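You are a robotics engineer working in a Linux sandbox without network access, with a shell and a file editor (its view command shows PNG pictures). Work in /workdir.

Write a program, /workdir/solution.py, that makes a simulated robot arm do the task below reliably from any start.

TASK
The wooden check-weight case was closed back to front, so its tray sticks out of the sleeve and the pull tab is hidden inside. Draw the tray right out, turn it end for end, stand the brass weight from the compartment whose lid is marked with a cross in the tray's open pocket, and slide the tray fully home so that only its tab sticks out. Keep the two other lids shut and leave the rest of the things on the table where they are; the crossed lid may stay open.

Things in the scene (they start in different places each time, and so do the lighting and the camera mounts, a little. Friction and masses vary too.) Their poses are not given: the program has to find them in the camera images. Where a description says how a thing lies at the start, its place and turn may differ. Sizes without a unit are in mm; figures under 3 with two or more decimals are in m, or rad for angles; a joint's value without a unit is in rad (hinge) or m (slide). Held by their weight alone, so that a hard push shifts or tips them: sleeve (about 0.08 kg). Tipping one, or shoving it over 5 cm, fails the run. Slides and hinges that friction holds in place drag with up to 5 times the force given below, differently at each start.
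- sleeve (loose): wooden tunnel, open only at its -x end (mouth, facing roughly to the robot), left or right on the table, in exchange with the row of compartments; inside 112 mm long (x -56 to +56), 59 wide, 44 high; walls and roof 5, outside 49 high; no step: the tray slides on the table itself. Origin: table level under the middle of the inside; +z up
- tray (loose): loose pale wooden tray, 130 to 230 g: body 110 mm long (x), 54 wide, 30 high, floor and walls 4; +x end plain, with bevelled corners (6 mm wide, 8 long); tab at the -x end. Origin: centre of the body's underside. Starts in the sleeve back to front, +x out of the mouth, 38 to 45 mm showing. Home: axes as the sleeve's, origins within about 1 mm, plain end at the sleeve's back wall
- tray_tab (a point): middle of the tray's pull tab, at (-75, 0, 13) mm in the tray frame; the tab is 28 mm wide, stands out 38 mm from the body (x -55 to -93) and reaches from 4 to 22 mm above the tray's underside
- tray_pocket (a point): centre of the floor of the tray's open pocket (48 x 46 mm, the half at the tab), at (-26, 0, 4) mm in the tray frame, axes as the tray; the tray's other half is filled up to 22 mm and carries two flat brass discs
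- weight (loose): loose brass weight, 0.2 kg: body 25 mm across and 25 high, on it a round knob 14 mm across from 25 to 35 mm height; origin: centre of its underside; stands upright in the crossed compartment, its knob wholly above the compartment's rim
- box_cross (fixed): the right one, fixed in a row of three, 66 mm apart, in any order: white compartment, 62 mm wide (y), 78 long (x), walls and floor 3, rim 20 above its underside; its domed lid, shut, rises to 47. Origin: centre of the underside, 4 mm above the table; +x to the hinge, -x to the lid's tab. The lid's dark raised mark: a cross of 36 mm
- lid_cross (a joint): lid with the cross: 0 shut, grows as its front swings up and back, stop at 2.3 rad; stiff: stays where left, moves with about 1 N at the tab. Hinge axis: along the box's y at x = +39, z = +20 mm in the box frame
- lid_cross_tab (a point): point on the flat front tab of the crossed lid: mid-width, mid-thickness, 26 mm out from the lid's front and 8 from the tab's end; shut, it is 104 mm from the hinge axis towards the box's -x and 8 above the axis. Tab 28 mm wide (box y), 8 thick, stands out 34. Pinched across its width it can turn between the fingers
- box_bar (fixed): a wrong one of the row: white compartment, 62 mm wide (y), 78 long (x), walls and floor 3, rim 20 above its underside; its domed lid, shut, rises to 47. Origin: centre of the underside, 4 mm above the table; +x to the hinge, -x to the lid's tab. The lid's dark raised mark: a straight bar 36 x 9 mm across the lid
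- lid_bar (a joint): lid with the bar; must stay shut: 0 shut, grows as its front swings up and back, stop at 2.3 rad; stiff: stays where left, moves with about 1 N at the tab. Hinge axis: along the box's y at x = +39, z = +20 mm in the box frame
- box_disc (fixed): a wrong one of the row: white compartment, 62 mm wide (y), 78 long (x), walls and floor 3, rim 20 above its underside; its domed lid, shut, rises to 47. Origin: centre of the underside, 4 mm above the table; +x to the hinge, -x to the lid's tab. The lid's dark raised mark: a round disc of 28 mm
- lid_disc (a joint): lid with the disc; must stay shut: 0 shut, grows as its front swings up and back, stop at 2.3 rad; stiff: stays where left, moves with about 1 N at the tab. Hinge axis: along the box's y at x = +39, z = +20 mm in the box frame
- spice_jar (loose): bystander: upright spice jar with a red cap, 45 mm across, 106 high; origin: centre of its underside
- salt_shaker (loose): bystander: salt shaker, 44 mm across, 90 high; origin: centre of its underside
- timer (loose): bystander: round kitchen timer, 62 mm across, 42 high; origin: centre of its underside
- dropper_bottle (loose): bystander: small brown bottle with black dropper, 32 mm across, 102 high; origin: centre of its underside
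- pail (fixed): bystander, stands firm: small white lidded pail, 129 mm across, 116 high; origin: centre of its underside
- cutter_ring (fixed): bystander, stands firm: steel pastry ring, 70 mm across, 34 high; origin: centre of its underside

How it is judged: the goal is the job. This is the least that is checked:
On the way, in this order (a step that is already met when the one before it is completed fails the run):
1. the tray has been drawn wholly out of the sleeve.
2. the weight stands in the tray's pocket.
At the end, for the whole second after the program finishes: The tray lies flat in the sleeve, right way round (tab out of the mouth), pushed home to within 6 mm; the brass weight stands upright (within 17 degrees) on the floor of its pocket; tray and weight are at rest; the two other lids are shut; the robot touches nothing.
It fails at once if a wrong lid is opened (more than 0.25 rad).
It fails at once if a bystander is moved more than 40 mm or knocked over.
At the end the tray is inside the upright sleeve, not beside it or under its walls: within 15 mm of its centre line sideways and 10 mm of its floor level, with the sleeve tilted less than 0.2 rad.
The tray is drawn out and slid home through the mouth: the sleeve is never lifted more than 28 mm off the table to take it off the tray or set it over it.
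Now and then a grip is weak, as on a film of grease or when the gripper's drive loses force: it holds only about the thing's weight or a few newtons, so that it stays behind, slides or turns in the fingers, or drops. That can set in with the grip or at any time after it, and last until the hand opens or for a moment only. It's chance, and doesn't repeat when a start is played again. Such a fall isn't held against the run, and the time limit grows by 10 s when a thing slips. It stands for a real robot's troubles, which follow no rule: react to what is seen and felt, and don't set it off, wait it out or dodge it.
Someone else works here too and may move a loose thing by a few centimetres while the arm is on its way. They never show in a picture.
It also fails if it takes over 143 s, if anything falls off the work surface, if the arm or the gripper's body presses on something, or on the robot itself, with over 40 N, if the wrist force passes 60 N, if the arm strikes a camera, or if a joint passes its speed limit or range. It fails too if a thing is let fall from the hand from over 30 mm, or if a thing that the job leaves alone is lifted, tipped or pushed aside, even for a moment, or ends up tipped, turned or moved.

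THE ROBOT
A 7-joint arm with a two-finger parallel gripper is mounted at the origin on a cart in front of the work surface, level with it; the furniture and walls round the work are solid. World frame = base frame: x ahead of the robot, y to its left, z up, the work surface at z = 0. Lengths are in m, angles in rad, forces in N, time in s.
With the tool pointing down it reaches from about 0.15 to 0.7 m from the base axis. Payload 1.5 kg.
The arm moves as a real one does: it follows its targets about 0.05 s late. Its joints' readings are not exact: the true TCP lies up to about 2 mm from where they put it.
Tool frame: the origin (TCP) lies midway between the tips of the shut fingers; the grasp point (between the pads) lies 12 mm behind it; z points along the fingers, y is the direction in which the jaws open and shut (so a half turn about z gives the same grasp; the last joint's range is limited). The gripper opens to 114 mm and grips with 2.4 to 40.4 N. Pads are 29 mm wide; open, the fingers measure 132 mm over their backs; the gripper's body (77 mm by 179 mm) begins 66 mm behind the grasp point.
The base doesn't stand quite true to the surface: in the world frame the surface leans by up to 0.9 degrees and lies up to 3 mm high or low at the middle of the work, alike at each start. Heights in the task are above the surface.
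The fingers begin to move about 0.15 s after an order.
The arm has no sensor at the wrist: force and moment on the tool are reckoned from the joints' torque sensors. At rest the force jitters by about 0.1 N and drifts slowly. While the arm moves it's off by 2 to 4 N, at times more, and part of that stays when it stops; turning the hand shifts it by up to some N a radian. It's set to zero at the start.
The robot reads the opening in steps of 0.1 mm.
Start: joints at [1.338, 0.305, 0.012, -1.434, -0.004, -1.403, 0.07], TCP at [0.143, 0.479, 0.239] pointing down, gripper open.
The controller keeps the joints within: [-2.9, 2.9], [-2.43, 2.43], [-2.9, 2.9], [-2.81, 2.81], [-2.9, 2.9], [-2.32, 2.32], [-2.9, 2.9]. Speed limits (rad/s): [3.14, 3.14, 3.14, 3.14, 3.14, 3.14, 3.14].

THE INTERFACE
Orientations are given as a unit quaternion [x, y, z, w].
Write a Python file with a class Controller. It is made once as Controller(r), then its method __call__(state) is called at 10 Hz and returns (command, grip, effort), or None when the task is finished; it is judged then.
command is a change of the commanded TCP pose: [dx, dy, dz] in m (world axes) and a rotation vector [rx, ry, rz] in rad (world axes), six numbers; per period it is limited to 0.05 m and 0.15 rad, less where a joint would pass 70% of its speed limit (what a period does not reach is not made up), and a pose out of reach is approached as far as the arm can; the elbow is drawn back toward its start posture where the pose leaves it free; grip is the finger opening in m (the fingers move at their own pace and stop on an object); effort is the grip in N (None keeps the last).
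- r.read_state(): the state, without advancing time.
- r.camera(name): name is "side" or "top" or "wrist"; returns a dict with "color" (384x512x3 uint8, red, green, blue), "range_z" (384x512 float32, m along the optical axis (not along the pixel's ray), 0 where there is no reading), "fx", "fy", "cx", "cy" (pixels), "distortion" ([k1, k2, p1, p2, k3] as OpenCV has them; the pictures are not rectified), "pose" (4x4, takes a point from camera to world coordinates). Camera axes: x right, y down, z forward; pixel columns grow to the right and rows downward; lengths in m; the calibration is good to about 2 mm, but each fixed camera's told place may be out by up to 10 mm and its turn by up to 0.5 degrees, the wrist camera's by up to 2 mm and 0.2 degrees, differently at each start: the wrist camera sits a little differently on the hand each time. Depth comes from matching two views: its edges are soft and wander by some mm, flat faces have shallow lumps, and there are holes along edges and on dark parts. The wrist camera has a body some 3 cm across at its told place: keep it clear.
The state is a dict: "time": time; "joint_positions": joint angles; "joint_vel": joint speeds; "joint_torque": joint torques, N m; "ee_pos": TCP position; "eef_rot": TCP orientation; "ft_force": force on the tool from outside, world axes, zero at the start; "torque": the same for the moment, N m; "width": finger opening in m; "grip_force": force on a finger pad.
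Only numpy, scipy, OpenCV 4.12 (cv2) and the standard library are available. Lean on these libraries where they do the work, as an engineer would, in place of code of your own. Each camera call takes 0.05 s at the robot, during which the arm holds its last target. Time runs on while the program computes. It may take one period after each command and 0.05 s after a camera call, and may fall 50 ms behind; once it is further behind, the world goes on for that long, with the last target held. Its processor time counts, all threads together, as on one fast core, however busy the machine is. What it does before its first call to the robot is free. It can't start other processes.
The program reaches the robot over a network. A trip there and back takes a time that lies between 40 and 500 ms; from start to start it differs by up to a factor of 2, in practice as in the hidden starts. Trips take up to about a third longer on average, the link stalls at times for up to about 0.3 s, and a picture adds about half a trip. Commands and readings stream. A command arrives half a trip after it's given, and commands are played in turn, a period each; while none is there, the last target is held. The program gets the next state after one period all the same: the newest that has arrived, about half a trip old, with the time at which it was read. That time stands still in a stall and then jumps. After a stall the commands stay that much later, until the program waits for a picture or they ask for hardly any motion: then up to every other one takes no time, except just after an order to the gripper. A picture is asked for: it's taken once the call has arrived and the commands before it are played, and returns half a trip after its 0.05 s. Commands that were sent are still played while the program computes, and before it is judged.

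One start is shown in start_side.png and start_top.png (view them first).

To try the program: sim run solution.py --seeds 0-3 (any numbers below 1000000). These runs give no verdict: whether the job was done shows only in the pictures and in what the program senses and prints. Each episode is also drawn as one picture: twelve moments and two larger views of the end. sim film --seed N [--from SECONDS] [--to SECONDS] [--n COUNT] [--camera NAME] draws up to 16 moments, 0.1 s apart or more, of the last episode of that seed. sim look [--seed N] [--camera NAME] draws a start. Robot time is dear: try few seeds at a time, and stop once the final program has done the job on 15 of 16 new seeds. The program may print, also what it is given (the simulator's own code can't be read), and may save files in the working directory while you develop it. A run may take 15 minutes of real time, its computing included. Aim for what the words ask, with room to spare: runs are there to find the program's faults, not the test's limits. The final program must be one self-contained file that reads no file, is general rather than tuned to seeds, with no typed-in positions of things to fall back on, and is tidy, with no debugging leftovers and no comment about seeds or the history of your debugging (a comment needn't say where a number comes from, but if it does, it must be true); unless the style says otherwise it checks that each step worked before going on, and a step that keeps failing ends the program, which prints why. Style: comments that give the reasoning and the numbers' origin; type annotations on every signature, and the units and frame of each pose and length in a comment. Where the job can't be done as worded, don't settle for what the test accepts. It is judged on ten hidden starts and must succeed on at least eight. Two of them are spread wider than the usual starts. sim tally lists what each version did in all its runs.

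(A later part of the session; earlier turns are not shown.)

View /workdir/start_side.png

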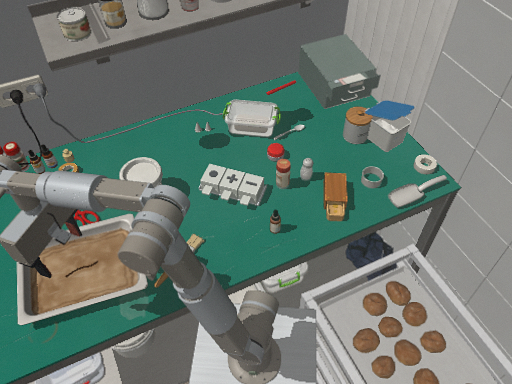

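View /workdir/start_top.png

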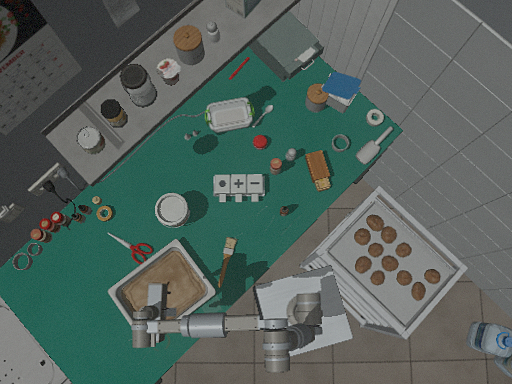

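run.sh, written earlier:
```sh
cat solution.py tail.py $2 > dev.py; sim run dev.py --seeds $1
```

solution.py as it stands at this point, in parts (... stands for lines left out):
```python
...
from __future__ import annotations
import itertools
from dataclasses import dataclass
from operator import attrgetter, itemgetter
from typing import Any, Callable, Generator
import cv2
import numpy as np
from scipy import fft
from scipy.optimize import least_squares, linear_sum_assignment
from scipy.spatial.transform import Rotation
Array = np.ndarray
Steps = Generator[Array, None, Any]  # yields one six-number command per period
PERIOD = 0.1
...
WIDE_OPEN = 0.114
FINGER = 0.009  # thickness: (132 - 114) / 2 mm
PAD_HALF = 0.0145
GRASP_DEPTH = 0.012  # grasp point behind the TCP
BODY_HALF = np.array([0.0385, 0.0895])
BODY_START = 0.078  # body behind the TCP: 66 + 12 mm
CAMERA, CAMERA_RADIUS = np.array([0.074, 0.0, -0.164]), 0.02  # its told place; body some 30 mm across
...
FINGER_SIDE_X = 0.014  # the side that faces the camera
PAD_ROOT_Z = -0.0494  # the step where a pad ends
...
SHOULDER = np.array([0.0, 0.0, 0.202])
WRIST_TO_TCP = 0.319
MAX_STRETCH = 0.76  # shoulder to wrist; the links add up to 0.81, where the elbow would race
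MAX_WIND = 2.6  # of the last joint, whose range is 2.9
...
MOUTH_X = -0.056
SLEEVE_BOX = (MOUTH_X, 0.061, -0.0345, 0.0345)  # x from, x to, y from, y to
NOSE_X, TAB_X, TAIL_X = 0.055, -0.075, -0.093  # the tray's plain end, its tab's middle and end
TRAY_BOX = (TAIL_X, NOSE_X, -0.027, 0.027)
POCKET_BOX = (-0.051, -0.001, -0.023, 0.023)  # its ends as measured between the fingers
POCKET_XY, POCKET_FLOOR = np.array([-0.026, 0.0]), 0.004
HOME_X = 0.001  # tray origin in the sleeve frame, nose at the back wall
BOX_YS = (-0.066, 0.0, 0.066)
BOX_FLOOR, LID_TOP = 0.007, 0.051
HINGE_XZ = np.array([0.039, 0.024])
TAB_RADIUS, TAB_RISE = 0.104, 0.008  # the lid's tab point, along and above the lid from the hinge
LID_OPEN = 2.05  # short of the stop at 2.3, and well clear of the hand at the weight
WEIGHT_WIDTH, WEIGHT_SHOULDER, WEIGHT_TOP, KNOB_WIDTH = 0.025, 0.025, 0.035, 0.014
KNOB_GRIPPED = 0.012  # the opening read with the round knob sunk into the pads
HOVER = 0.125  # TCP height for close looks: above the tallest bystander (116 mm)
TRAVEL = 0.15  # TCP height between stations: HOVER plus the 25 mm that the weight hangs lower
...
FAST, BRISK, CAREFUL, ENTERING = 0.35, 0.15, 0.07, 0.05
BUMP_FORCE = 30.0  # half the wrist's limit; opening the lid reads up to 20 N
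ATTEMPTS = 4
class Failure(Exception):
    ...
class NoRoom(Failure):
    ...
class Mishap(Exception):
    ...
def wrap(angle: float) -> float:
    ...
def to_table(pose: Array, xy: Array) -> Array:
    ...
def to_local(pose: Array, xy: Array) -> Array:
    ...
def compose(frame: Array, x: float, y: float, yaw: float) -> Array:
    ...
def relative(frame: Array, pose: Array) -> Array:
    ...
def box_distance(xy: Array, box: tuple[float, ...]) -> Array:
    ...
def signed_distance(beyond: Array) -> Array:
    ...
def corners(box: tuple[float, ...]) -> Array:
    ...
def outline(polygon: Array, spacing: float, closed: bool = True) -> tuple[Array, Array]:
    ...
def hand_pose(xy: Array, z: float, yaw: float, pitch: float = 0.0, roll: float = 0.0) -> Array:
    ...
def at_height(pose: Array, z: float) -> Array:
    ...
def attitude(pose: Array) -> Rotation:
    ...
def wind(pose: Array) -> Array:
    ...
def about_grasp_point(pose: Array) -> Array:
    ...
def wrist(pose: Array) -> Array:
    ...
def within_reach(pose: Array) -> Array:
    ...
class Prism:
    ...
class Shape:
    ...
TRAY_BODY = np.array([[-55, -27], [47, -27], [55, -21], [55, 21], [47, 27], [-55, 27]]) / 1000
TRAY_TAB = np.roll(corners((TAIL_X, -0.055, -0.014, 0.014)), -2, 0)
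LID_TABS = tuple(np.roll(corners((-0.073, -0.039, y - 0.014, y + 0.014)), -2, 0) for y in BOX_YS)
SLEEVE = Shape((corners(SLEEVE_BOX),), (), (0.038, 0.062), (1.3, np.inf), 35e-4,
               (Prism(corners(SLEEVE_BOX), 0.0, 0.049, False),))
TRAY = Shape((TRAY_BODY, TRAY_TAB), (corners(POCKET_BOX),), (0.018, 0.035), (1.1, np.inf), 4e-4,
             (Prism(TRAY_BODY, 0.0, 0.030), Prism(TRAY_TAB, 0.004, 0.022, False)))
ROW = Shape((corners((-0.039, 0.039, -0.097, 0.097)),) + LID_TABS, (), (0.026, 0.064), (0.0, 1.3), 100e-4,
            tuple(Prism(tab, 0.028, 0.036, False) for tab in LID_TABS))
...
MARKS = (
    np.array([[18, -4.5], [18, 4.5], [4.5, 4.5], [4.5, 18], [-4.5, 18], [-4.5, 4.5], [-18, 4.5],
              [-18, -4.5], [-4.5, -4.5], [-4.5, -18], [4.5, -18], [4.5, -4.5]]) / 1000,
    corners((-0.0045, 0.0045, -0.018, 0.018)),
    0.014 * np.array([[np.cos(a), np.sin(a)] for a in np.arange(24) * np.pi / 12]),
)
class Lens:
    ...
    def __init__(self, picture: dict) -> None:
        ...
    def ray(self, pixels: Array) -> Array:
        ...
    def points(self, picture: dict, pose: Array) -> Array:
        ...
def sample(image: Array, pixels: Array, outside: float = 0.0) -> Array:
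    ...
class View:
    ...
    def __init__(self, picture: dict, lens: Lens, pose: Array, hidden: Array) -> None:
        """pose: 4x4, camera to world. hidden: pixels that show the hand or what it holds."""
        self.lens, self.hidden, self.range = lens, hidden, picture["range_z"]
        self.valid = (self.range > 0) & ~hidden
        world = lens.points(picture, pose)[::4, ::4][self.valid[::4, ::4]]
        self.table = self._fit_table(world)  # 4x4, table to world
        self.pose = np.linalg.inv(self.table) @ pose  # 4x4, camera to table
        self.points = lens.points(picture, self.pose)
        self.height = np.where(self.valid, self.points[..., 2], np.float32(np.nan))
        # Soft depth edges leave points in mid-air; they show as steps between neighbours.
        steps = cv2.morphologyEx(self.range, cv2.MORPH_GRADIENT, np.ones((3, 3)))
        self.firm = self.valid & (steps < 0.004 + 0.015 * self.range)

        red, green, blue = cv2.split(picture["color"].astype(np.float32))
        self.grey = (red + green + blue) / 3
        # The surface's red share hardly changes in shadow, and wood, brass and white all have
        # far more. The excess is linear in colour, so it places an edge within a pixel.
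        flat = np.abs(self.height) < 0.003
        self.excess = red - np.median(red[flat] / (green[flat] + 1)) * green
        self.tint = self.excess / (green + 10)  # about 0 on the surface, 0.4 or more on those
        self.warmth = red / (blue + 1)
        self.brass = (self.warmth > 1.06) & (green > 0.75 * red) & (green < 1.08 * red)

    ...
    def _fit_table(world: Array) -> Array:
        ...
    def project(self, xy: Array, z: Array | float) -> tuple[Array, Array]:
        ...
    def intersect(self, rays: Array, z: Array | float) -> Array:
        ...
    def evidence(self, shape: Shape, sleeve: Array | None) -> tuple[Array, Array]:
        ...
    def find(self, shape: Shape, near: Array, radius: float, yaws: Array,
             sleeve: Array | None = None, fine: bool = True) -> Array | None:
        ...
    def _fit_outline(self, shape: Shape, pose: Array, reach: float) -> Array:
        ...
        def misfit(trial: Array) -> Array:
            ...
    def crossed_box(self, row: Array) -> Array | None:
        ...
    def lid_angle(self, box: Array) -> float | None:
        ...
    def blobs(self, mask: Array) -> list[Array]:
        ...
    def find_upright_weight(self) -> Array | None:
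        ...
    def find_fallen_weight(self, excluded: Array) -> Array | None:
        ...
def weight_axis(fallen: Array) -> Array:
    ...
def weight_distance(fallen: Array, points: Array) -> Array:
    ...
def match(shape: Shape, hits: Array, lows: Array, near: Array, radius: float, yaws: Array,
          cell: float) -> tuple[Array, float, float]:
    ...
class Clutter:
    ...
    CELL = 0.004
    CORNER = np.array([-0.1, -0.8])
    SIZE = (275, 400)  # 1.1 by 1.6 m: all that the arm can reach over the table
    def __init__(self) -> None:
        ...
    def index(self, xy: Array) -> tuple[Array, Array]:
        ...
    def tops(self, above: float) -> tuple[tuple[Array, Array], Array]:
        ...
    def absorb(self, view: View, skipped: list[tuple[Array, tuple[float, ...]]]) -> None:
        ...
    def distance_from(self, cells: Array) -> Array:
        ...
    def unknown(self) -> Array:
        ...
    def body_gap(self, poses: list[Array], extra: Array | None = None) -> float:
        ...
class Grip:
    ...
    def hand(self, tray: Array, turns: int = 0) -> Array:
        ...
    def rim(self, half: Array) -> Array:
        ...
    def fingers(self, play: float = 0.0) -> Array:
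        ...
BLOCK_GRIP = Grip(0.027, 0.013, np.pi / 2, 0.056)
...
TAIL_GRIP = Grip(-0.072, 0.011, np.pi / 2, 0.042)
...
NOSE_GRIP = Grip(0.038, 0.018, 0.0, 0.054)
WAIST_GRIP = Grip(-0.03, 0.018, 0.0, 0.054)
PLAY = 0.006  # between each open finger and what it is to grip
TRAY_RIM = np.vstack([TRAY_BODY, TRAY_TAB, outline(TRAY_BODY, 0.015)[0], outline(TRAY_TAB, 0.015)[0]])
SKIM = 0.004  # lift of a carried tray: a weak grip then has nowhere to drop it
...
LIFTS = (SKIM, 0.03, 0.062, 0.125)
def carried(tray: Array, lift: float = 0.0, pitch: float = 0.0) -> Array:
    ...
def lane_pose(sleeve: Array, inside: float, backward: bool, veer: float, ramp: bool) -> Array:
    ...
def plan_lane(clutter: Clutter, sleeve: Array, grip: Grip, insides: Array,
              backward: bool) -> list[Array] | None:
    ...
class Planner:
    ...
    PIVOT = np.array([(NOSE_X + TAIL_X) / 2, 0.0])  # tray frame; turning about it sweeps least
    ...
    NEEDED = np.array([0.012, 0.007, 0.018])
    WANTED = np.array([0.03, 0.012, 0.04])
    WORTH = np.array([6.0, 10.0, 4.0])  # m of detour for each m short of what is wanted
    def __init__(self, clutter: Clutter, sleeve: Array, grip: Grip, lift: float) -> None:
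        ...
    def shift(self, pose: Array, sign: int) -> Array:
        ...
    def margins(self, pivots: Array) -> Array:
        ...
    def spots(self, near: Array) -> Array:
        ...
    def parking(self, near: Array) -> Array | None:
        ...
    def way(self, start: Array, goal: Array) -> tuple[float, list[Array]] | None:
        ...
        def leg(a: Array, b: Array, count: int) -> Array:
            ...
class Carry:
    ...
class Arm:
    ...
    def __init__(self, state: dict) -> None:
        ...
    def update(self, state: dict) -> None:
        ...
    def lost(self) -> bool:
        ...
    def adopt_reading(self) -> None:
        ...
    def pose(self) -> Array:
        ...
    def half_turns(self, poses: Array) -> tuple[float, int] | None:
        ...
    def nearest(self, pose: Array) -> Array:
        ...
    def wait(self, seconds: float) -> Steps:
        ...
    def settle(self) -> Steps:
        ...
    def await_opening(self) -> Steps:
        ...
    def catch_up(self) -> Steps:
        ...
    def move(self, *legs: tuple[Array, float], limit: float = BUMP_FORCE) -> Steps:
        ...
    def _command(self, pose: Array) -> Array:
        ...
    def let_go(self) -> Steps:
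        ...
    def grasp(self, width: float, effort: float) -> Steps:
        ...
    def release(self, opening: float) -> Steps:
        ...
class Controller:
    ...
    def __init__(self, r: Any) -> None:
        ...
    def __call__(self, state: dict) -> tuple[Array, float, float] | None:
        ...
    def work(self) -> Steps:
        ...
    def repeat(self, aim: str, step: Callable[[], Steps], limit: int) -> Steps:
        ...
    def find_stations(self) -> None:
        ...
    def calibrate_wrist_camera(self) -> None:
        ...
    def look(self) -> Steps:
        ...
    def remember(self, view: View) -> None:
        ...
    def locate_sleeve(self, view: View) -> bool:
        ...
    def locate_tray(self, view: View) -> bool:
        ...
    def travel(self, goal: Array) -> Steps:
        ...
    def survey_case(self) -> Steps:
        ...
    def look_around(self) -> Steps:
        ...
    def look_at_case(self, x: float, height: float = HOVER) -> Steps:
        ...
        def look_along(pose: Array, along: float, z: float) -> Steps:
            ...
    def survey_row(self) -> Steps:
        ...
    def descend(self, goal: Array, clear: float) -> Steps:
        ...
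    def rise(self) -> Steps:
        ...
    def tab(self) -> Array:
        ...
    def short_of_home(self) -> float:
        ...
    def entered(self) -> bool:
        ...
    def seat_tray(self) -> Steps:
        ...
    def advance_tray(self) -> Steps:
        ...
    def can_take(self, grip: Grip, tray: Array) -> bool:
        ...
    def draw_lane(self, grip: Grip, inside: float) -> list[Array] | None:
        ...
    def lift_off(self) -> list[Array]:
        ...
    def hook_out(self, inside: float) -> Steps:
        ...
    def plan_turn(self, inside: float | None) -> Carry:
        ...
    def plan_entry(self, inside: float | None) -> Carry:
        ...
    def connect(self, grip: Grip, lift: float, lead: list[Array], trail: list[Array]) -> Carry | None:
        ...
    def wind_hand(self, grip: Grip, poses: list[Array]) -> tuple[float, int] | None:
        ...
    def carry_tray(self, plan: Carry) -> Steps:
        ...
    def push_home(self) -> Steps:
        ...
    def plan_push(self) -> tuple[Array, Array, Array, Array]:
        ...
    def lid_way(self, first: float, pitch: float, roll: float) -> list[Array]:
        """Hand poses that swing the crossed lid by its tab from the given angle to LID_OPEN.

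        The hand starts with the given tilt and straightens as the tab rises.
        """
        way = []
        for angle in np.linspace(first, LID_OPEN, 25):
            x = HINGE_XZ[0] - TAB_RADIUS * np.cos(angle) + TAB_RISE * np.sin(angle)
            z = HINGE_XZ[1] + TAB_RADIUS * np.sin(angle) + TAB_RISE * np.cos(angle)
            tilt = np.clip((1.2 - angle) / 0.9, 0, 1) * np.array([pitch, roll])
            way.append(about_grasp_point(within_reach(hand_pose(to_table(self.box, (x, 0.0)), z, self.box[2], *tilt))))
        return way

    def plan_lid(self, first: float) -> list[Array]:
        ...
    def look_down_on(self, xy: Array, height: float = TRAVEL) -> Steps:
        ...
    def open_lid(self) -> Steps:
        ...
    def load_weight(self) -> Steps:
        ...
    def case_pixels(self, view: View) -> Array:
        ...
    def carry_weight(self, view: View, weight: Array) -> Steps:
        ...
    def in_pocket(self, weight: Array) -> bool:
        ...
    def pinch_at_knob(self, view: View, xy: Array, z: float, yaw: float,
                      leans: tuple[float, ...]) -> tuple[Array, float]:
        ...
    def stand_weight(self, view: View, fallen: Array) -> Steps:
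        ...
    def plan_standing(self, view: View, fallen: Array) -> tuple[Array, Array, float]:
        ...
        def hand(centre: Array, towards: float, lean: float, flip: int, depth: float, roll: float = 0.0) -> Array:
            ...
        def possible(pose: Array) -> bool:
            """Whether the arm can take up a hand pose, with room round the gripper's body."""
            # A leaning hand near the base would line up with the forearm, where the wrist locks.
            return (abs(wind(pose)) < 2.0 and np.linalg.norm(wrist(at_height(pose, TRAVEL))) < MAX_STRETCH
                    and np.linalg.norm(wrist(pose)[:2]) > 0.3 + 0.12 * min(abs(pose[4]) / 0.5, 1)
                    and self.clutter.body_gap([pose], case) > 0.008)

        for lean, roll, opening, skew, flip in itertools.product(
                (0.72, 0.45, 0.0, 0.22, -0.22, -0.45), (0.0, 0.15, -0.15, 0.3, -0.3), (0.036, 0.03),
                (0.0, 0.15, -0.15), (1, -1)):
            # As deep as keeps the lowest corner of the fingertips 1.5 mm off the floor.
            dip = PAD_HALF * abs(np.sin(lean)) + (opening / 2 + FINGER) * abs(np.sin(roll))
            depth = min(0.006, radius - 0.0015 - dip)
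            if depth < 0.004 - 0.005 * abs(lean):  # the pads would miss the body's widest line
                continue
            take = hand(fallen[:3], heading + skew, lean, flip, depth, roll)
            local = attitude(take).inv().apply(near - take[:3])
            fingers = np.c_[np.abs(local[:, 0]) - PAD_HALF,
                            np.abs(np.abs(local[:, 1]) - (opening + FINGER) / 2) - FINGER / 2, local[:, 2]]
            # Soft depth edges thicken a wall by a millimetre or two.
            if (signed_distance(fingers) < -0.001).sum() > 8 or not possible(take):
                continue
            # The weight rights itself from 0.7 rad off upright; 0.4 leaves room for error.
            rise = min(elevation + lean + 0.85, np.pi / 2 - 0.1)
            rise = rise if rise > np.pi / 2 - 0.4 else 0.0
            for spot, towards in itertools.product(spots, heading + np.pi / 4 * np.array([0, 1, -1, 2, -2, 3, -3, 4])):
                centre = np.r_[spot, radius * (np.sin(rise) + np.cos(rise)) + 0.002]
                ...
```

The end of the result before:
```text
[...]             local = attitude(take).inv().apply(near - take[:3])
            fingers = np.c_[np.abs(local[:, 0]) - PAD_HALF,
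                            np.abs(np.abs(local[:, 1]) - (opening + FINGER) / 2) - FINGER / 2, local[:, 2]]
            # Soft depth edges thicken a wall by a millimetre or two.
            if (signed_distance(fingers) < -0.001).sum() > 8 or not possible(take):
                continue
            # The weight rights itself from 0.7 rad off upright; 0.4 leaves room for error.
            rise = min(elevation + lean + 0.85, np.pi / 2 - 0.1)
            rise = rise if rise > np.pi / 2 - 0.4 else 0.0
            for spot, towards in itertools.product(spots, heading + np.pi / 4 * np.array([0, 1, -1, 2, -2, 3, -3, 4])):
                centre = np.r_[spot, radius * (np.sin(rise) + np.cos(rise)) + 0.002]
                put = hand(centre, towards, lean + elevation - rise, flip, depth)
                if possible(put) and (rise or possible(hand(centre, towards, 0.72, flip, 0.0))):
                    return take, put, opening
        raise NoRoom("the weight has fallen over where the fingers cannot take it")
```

```bash
cd /workdir && python - <<'E'
s=open('solution.py').read()
def rep(a,b):
    global s
    assert s.count(a)==1,a
    s=s.replace(a,b)
rep("# about 0 on the surface, 0.4 or more on those","# about 0 on the surface, about 0.4 or more on those")
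rep("""            way.append(about_grasp_point(within_reach(hand_pose(to_table(self.box, (x, 0.0)), z, self.box[2], *tilt))))
""","""            at_tab = hand_pose(to_table(self.box, (x, 0.0)), z, self.box[2], *tilt)
            way.append(about_grasp_point(within_reach(at_tab)))
""")
rep("""            for spot, towards in itertools.product(spots, heading + np.pi / 4 * np.array([0, 1, -1, 2, -2, 3, -3, 4])):
""","""            headings = heading + np.pi / 4 * np.array([0, 1, -1, 2, -2, 3, -3, 4])
            for spot, towards in itertools.product(spots, headings):
""")
open('solution.py','w').write(s)
E
sh run.sh 61,60,41,38 2>&1 | grep -v -e "case dS" -e calib -e drawn
```

```text
seed 61: ran (77.94 s, 0.73 s of it while the program computed)
  peaks (forces smoothed over 0.04 s; joint_speed as a share of its limit): {'wrist_N': 11.3, 'joint_speed': 0.46}
  printed:
         carry grip 0.027 maxlift 0.004 ramp False lead_end [-0.163  -0.     -3.1416] end [-0.0962  0.0856  0.    ] bodygap 0.018
      20.3    grasp 55.8 F 35.0 err [-0.1  0.1 -0.2] [-2.7  0.7  0.4]
         carry grip -0.03 maxlift 0.004 ramp False lead_end [-0.0964  0.0858  0.0041] end [-0.061 -0.     0.   ] bodygap 0.051
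      34.2    grasp 53.8 F 35.0 err [-0.9  0.1 -0.4] [-0.6 -1.6  1.1]
      44.4 p9 box [0.5869 0.2437 0.4738] row [0.5568 0.3025 0.4738]
      47.3    grasp 27.8 F 15.0 err [-1.4 -0.4 -0.9] [-0.3 -1.5  1.2]
           lid_angle 2.0152942505974383
           find_upright_weight [0.5837 0.2452 0.0069]
         knob at [-0.0022  0.0028] turn 0.00 lean 0.0 0.026 gap 0.041
      57.3    grasp 11.7 F 30.0 err [-0.  -0.1  0. ] [-1.  -0.7  0.6]
         knob at [-0.3684 -0.3276] turn 0.00 lean 0.0 0.026 gap 0.118
           find_upright_weight [ 0.4081 -0.2143  0.0042]
         push [ 0.011   1.5708 -0.      0.    ] gap 0.115
    Done: the tray is home with the weight in its pocket.
    tag 9188306 cpu 4.8 weak []
seed 60: ran (83.12 s, 0.83 s of it while the program computed)
  peaks (forces smoothed over 0.04 s; joint_speed as a share of its limit): {'wrist_N': 10.73, 'joint_speed': 0.49}
  printed:
         carry grip 0.027 maxlift 0.030 ramp False lead_end [-0.163   0.     -3.1416] end [-0.0824  0.0776  0.    ] bodygap 0.029
      23.1    grasp 55.8 F 35.0 err [-0.3  0.1 -0.1] [ 0.3  1.8 -0.8]
         carry grip -0.03 maxlift 0.062 ramp False lead_end [-0.083   0.0779 -0.0028] end [-0.061  0.     0.   ] bodygap 0.009
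      38.0    grasp 53.8 F 35.0 err [-0.8  0.3 -0.5] [-1.6  0.4 -1.6]
      49.4 p9 box [0.5587 0.1244 0.2262] row [0.5587 0.1244 0.2262]
      52.4    grasp 27.9 F 15.0 err [ 0.  -0.2 -0.1] [-0.1  0.2 -0.7]
           lid_angle 2.0177257793091625
           find_upright_weight [0.5613 0.1307 0.0066]
         knob at [0.004  0.0056] turn 0.00 lean 0.0 0.026 gap 0.036
      62.6    grasp 11.8 F 30.0 err [ 0.  -0.1  0. ] [-2.5  0.4  0.1]
         knob at [-0.2044 -0.3259] turn -3.14 lean 0.0 0.026 gap 0.088
           find_upright_weight [ 0.4317 -0.239   0.004 ]
         push [ 0.011  -1.5708  0.      0.    ] gap 0.072
    Done: the tray is home with the weight in its pocket.
    tag 9195505 cpu 4.9 weak []
seed 41: ran (24.57 s, 0.17 s of it while the program computed)
  peaks (forces smoothed over 0.04 s; joint_speed as a share of its limit): {'wrist_N': 2.54, 'joint_speed': 0.5}
  printed:
    16.3 s, trying to turn the tray and enter it: there is no room to draw the tray out and turn it.
    Stopped: there is no room to draw the tray out and turn it.
    tag 8965328 cpu 1.9 weak []
seed 38: ran (76.37 s, 0.87 s of it while the program computed)
  peaks (forces smoothed over 0.04 s; joint_speed as a share of its limit): {'wrist_N': 10.04, 'joint_speed': 0.48}
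  printed:
         carry grip 0.027 maxlift 0.030 ramp True lead_end [-0.163  -0.     -3.1416] end [-0.113  -0.0771  0.    ] bodygap 0.023
      19.1    grasp 55.8 F 35.0 err [ 0.2  0.1 -0.1] [-0.4  2.4  2. ]
         carry grip -0.03 maxlift 0.004 ramp False lead_end [-0.1151 -0.0736 -0.0212] end [-0.061  0.     0.   ] bodygap 0.001
      33.6    grasp 53.9 F 35.0 err [-0.9 -0.3 -1.3] [ 0.1  0.3 -2. ]
      43.1 p9 box [ 0.6042 -0.2608  0.0351] row [ 0.6019 -0.1949  0.0351]
      45.9    grasp 27.9 F 15.0 err [ 0.  -0.3 -0.2] [0.4 0.6 0.7]
           lid_angle 2.040614601214306
           find_upright_weight [ 0.6031 -0.2591  0.0066]
         knob at [-0.001   0.0018] turn 0.00 lean 0.0 0.026 gap 0.042
      55.7    grasp 11.6 F 30.0 err [-0.  0.  0.] [-1.5  0.4  1.7]
         knob at [-0.1102  0.4905] turn -9.42 lean 0.0 0.026 gap 0.021
           find_upright_weight [0.4764 0.2242 0.004 ]
         push [ 0.011  -1.5708  0.      0.    ] gap 0.023
    Done: the tray is home with the weight in its pocket.
    tag 9150502 cpu 5.8 weak []
4 run
```

```bash
cd /workdir && cat show.py maps.py replay.py; python show.py 8965328 2 3 4 5; python maps.py 8965328; ls -t *.png | head
```

```text
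import sys; from vz import *
d=pickle.load(open(f'data/r{sys.argv[1]}.pkl','rb')); sel=[int(a) for a in sys.argv[2:]] or range(2,len(d['pics']))
ims=[]
for i in sel:
    im=d['pics'][i][1]['color'][...,::-1].copy(); cv2.putText(im,'p%d t%.1f'%(i,d['pics'][i][2]['time']),(5,20),0,.6,(255,255,255),2); ims.append(im)
while len(ims)%3: ims.append(ims[0]*0)
cv2.imwrite('m.png',np.vstack([np.hstack(ims[i:i+3]) for i in range(0,len(ims),3)]))
import sys,pickle; from solution import *
ims=[]
for tag in sys.argv[1:]:
  for e in pickle.load(open(f'data/r{tag}.pkl','rb'))['ev']:
    if e[0]!='carry': continue
    _,gx,P,h,void,unk,s=e
    im=cv2.applyColorMap((np.sqrt(h/.12)*255).clip(0,255).astype('u1'),cv2.COLORMAP_TURBO); im[unk]=80; im[void]=160
    im=cv2.resize(im,None,fx=4,fy=4,interpolation=0)
    px=lambda xy:np.rint((xy-Clutter.CORNER)*1000)[:,::-1].astype('i4')
    cv2.polylines(im,[px(to_table(s,corners(SLEEVE_BOX)))],1,(0,200,255))
    for p in P[::3]: cv2.polylines(im,[px(to_table(p,TRAY_BODY)),px(to_table(p,TRAY_TAB))],1,(130,130,130))
    for p,c in((P[0],(0,255,0)),(P[-1],(255,255,255))): cv2.polylines(im,[px(to_table(p,TRAY_BODY)),px(to_table(p,TRAY_TAB))],1,c)
    c=px(to_table(s,np.array([[-.12,0]])))[0]; im=np.ascontiguousarray(im[c[1]-240:c[1]+240,c[0]-240:c[0]+240][::-1,::-1]); cv2.putText(im,tag,(5,20),0,.6,(255,255,255)); ims.append(im)
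while len(ims)%4: ims.append(ims[0]*0)
cv2.imwrite('m2.png',np.vstack([np.hstack(ims[i:i+4]) for i in range(0,len(ims),4)]))
"""Rebuild the controller's belief from a saved run's pictures (no robot time)."""
import sys,pickle; from solution import *
np.set_printoptions(precision=4,suppress=True,linewidth=200)
def run(g):
    try:
        while 1: next(g)
    except StopIteration as e: return e.value
def rebuild(tag,upto=None):
    d=pickle.load(open(f'data/r{tag}.pkl','rb')); P=d['pics']; ev={e[0]:e for e in d['ev'] if e[0]!='carry'}
    class R:
        i=0
        def read_state(s): return P[s.i][2]
        def camera(s,n): return P[s.i][1]
    r=R(); c=Controller(r); c.find_stations(); r.i=1; c.calibrate_wrist_camera(); V={}
    for i in range(2,upto or len(P)):
        r.i=i; V[i]=run(c.look())
        if i in ev: c.sleeve,c.tray=ev[i][1:3]
        c.remember(V[i])
    return c,V,d
def mapimg(c,centre):
    h=c.clutter.height
    im=cv2.applyColorMap((h/.12*255).clip(0,255).astype('u1'),cv2.COLORMAP_TURBO); im[c.clutter.unknown()]=80; im[c.clutter.void]=160
    im=cv2.resize(im,None,fx=4,fy=4,interpolation=0); q=np.rint((centre[:2]-Clutter.CORNER)*1000).astype(int)
    return np.ascontiguousarray(im[q[0]-192:q[0]+192,q[1]-256:q[1]+256][::-1,::-1])
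m.png
m2.png
m1.png
m0.png
start_side.png
start_top.png
Traceback (most recent call last):
  File "/workdir/maps.py", line 15, in <module>
    cv2.imwrite('m2.png',np.vstack([np.hstack(ims[i:i+4]) for i in range(0,len(ims),4)]))
                         ~~~~~~~~~^^^^^^^^^^^^^^^^^^^^^^^^^^^^^^^^^^^^^^^^^^^^^^^^^^^^^^
ValueError: need at least one array to concatenate
```

View /workdir/m.png

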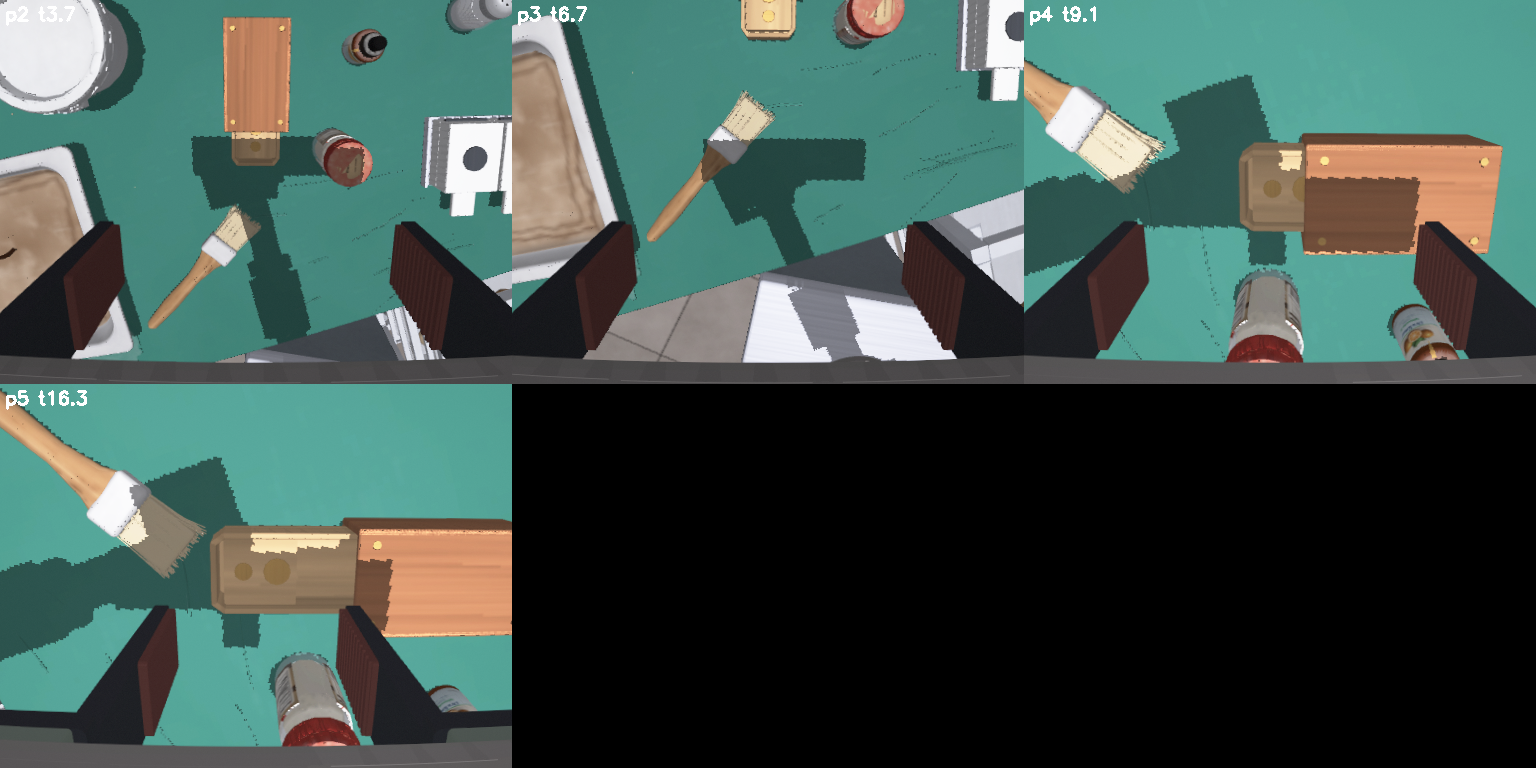

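```bash
cd /workdir && cat > dbg41.py <<'E'
from replay import *
for upto in (5,6,None):
    c,V,d=rebuild('8965328',upto)
    print(upto,len(d['pics']),'rel',relative(c.sleeve,c.tray))
    cells,tops=c.clutter.tops(0.0); l=to_local(c.sleeve,tops)
    m=(np.abs(l[:,1])<.03)&(l[:,0]<-.056); print('lane first',-(l[m,0].max()+.056), 'h',tops[m,2].max())
    m=(tops[:,2]>.06)&(np.abs(l[:,0]+.1)<.1)&(np.abs(l[:,1])<.12); print('tall',l[m].min(0),l[m].max(0),tops[m,2].max())
    for left in (None,.022,.03):
      tray=c.tray if left is None else lane_pose(c.sleeve,left,True,0,False)[:3]
      inside=relative(c.sleeve,tray)[0]+NOSE_X-MOUTH_X
      for n,g in (('B',BLOCK_GRIP),('W',WAIST_GRIP),('N',NOSE_GRIP)):
        f=to_table(tray,g.fingers(PLAY)); room=c.clutter.distance_from(c.clutter.height>g.z-.003)
        print(left,round(inside,4),n,'room %.4f'%room[c.clutter.index(f)].min(),'sl %.4f'%box_distance(to_local(c.sleeve,f),SLEEVE_BOX).min(),'body %.4f'%c.clutter.body_gap([g.hand(carried(tray))]),'lane',c.draw_lane(g,inside) is not None)
cv2.imwrite('m2.png',cv2.resize(mapimg(c,to_table(c.sleeve,(-.12,0))),None,fx=2,fy=2,interpolation=0))
E
python dbg41.py
```

View /workdir/m2.png

```text
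5 9 rel [-0.0408  0.0005  3.1403]
lane first 0.09530744784116027 h 0.01810055412352085
tall [-0.1036 -0.1091] [-0.0566 -0.0636] 0.10931339114904404
None 0.0702 B room 0.0420 sl 0.0000 body 0.0264 lane True
None 0.0702 W room 0.0436 sl 0.0000 body 0.0079 lane False
None 0.0702 N room 0.0184 sl 0.0083 body -0.0124 lane False
0.022 0.022 B room 0.0020 sl 0.0170 body 0.0259 lane True
0.022 0.022 W room 0.0220 sl 0.0000 body -0.0124 lane False
0.022 0.022 N room 0.0159 sl 0.0565 body -0.0093 lane False
0.03 0.03 B room 0.0069 sl 0.0090 body 0.0259 lane True
0.03 0.03 W room 0.0220 sl 0.0000 body -0.0124 lane False
0.03 0.03 N room 0.0233 sl 0.0485 body -0.0120 lane False
6 9 rel [-0.0894  0.002   3.135 ]
lane first 0.09829263938864785 h 0.01810055412352085
tall [-0.1041 -0.1084] [-0.0571 -0.0629] 0.10931339114904404
None 0.0216 B room -0.0020 sl 0.0173 body 0.0271 lane True
None 0.0216 W room 0.0220 sl 0.0000 body -0.0124 lane False
None 0.0216 N room 0.0159 sl 0.0567 body -0.0085 lane False
0.022 0.022 B room 0.0037 sl 0.0170 body 0.0252 lane True
0.022 0.022 W room 0.0180 sl 0.0000 body -0.0124 lane False
0.022 0.022 N room 0.0159 sl 0.0565 body -0.0101 lane False
0.03 0.03 B room 0.0093 sl 0.0090 body 0.0252 lane True
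0.03 0.03 W room 0.0220 sl 0.0000 body -0.0124 lane False
0.03 0.03 N room 0.0233 sl 0.0485 body -0.0120 lane False
None 9 rel [-0.0894  0.0018  3.1384]
lane first 0.09837815987995616 h 0.018194003030657768
tall [-0.1007 -0.1086] [-0.0584 -0.0638] 0.10931339114904404
None 0.0216 B room -0.0020 sl 0.0173 body 0.0271 lane True
None 0.0216 W room 0.0223 sl 0.0000 body -0.0128 lane False
None 0.0216 N room 0.0159 sl 0.0568 body -0.0085 lane False
0.022 0.022 B room 0.0037 sl 0.0170 body 0.0253 lane True
0.022 0.022 W room 0.0184 sl 0.0000 body -0.0128 lane False
0.022 0.022 N room 0.0159 sl 0.0565 body -0.0099 lane False
0.03 0.03 B room 0.0069 sl 0.0090 body 0.0253 lane True
0.03 0.03 W room 0.0220 sl 0.0000 body -0.0126 lane False
0.03 0.03 N room 0.0233 sl 0.0485 body -0.0120 lane False
```

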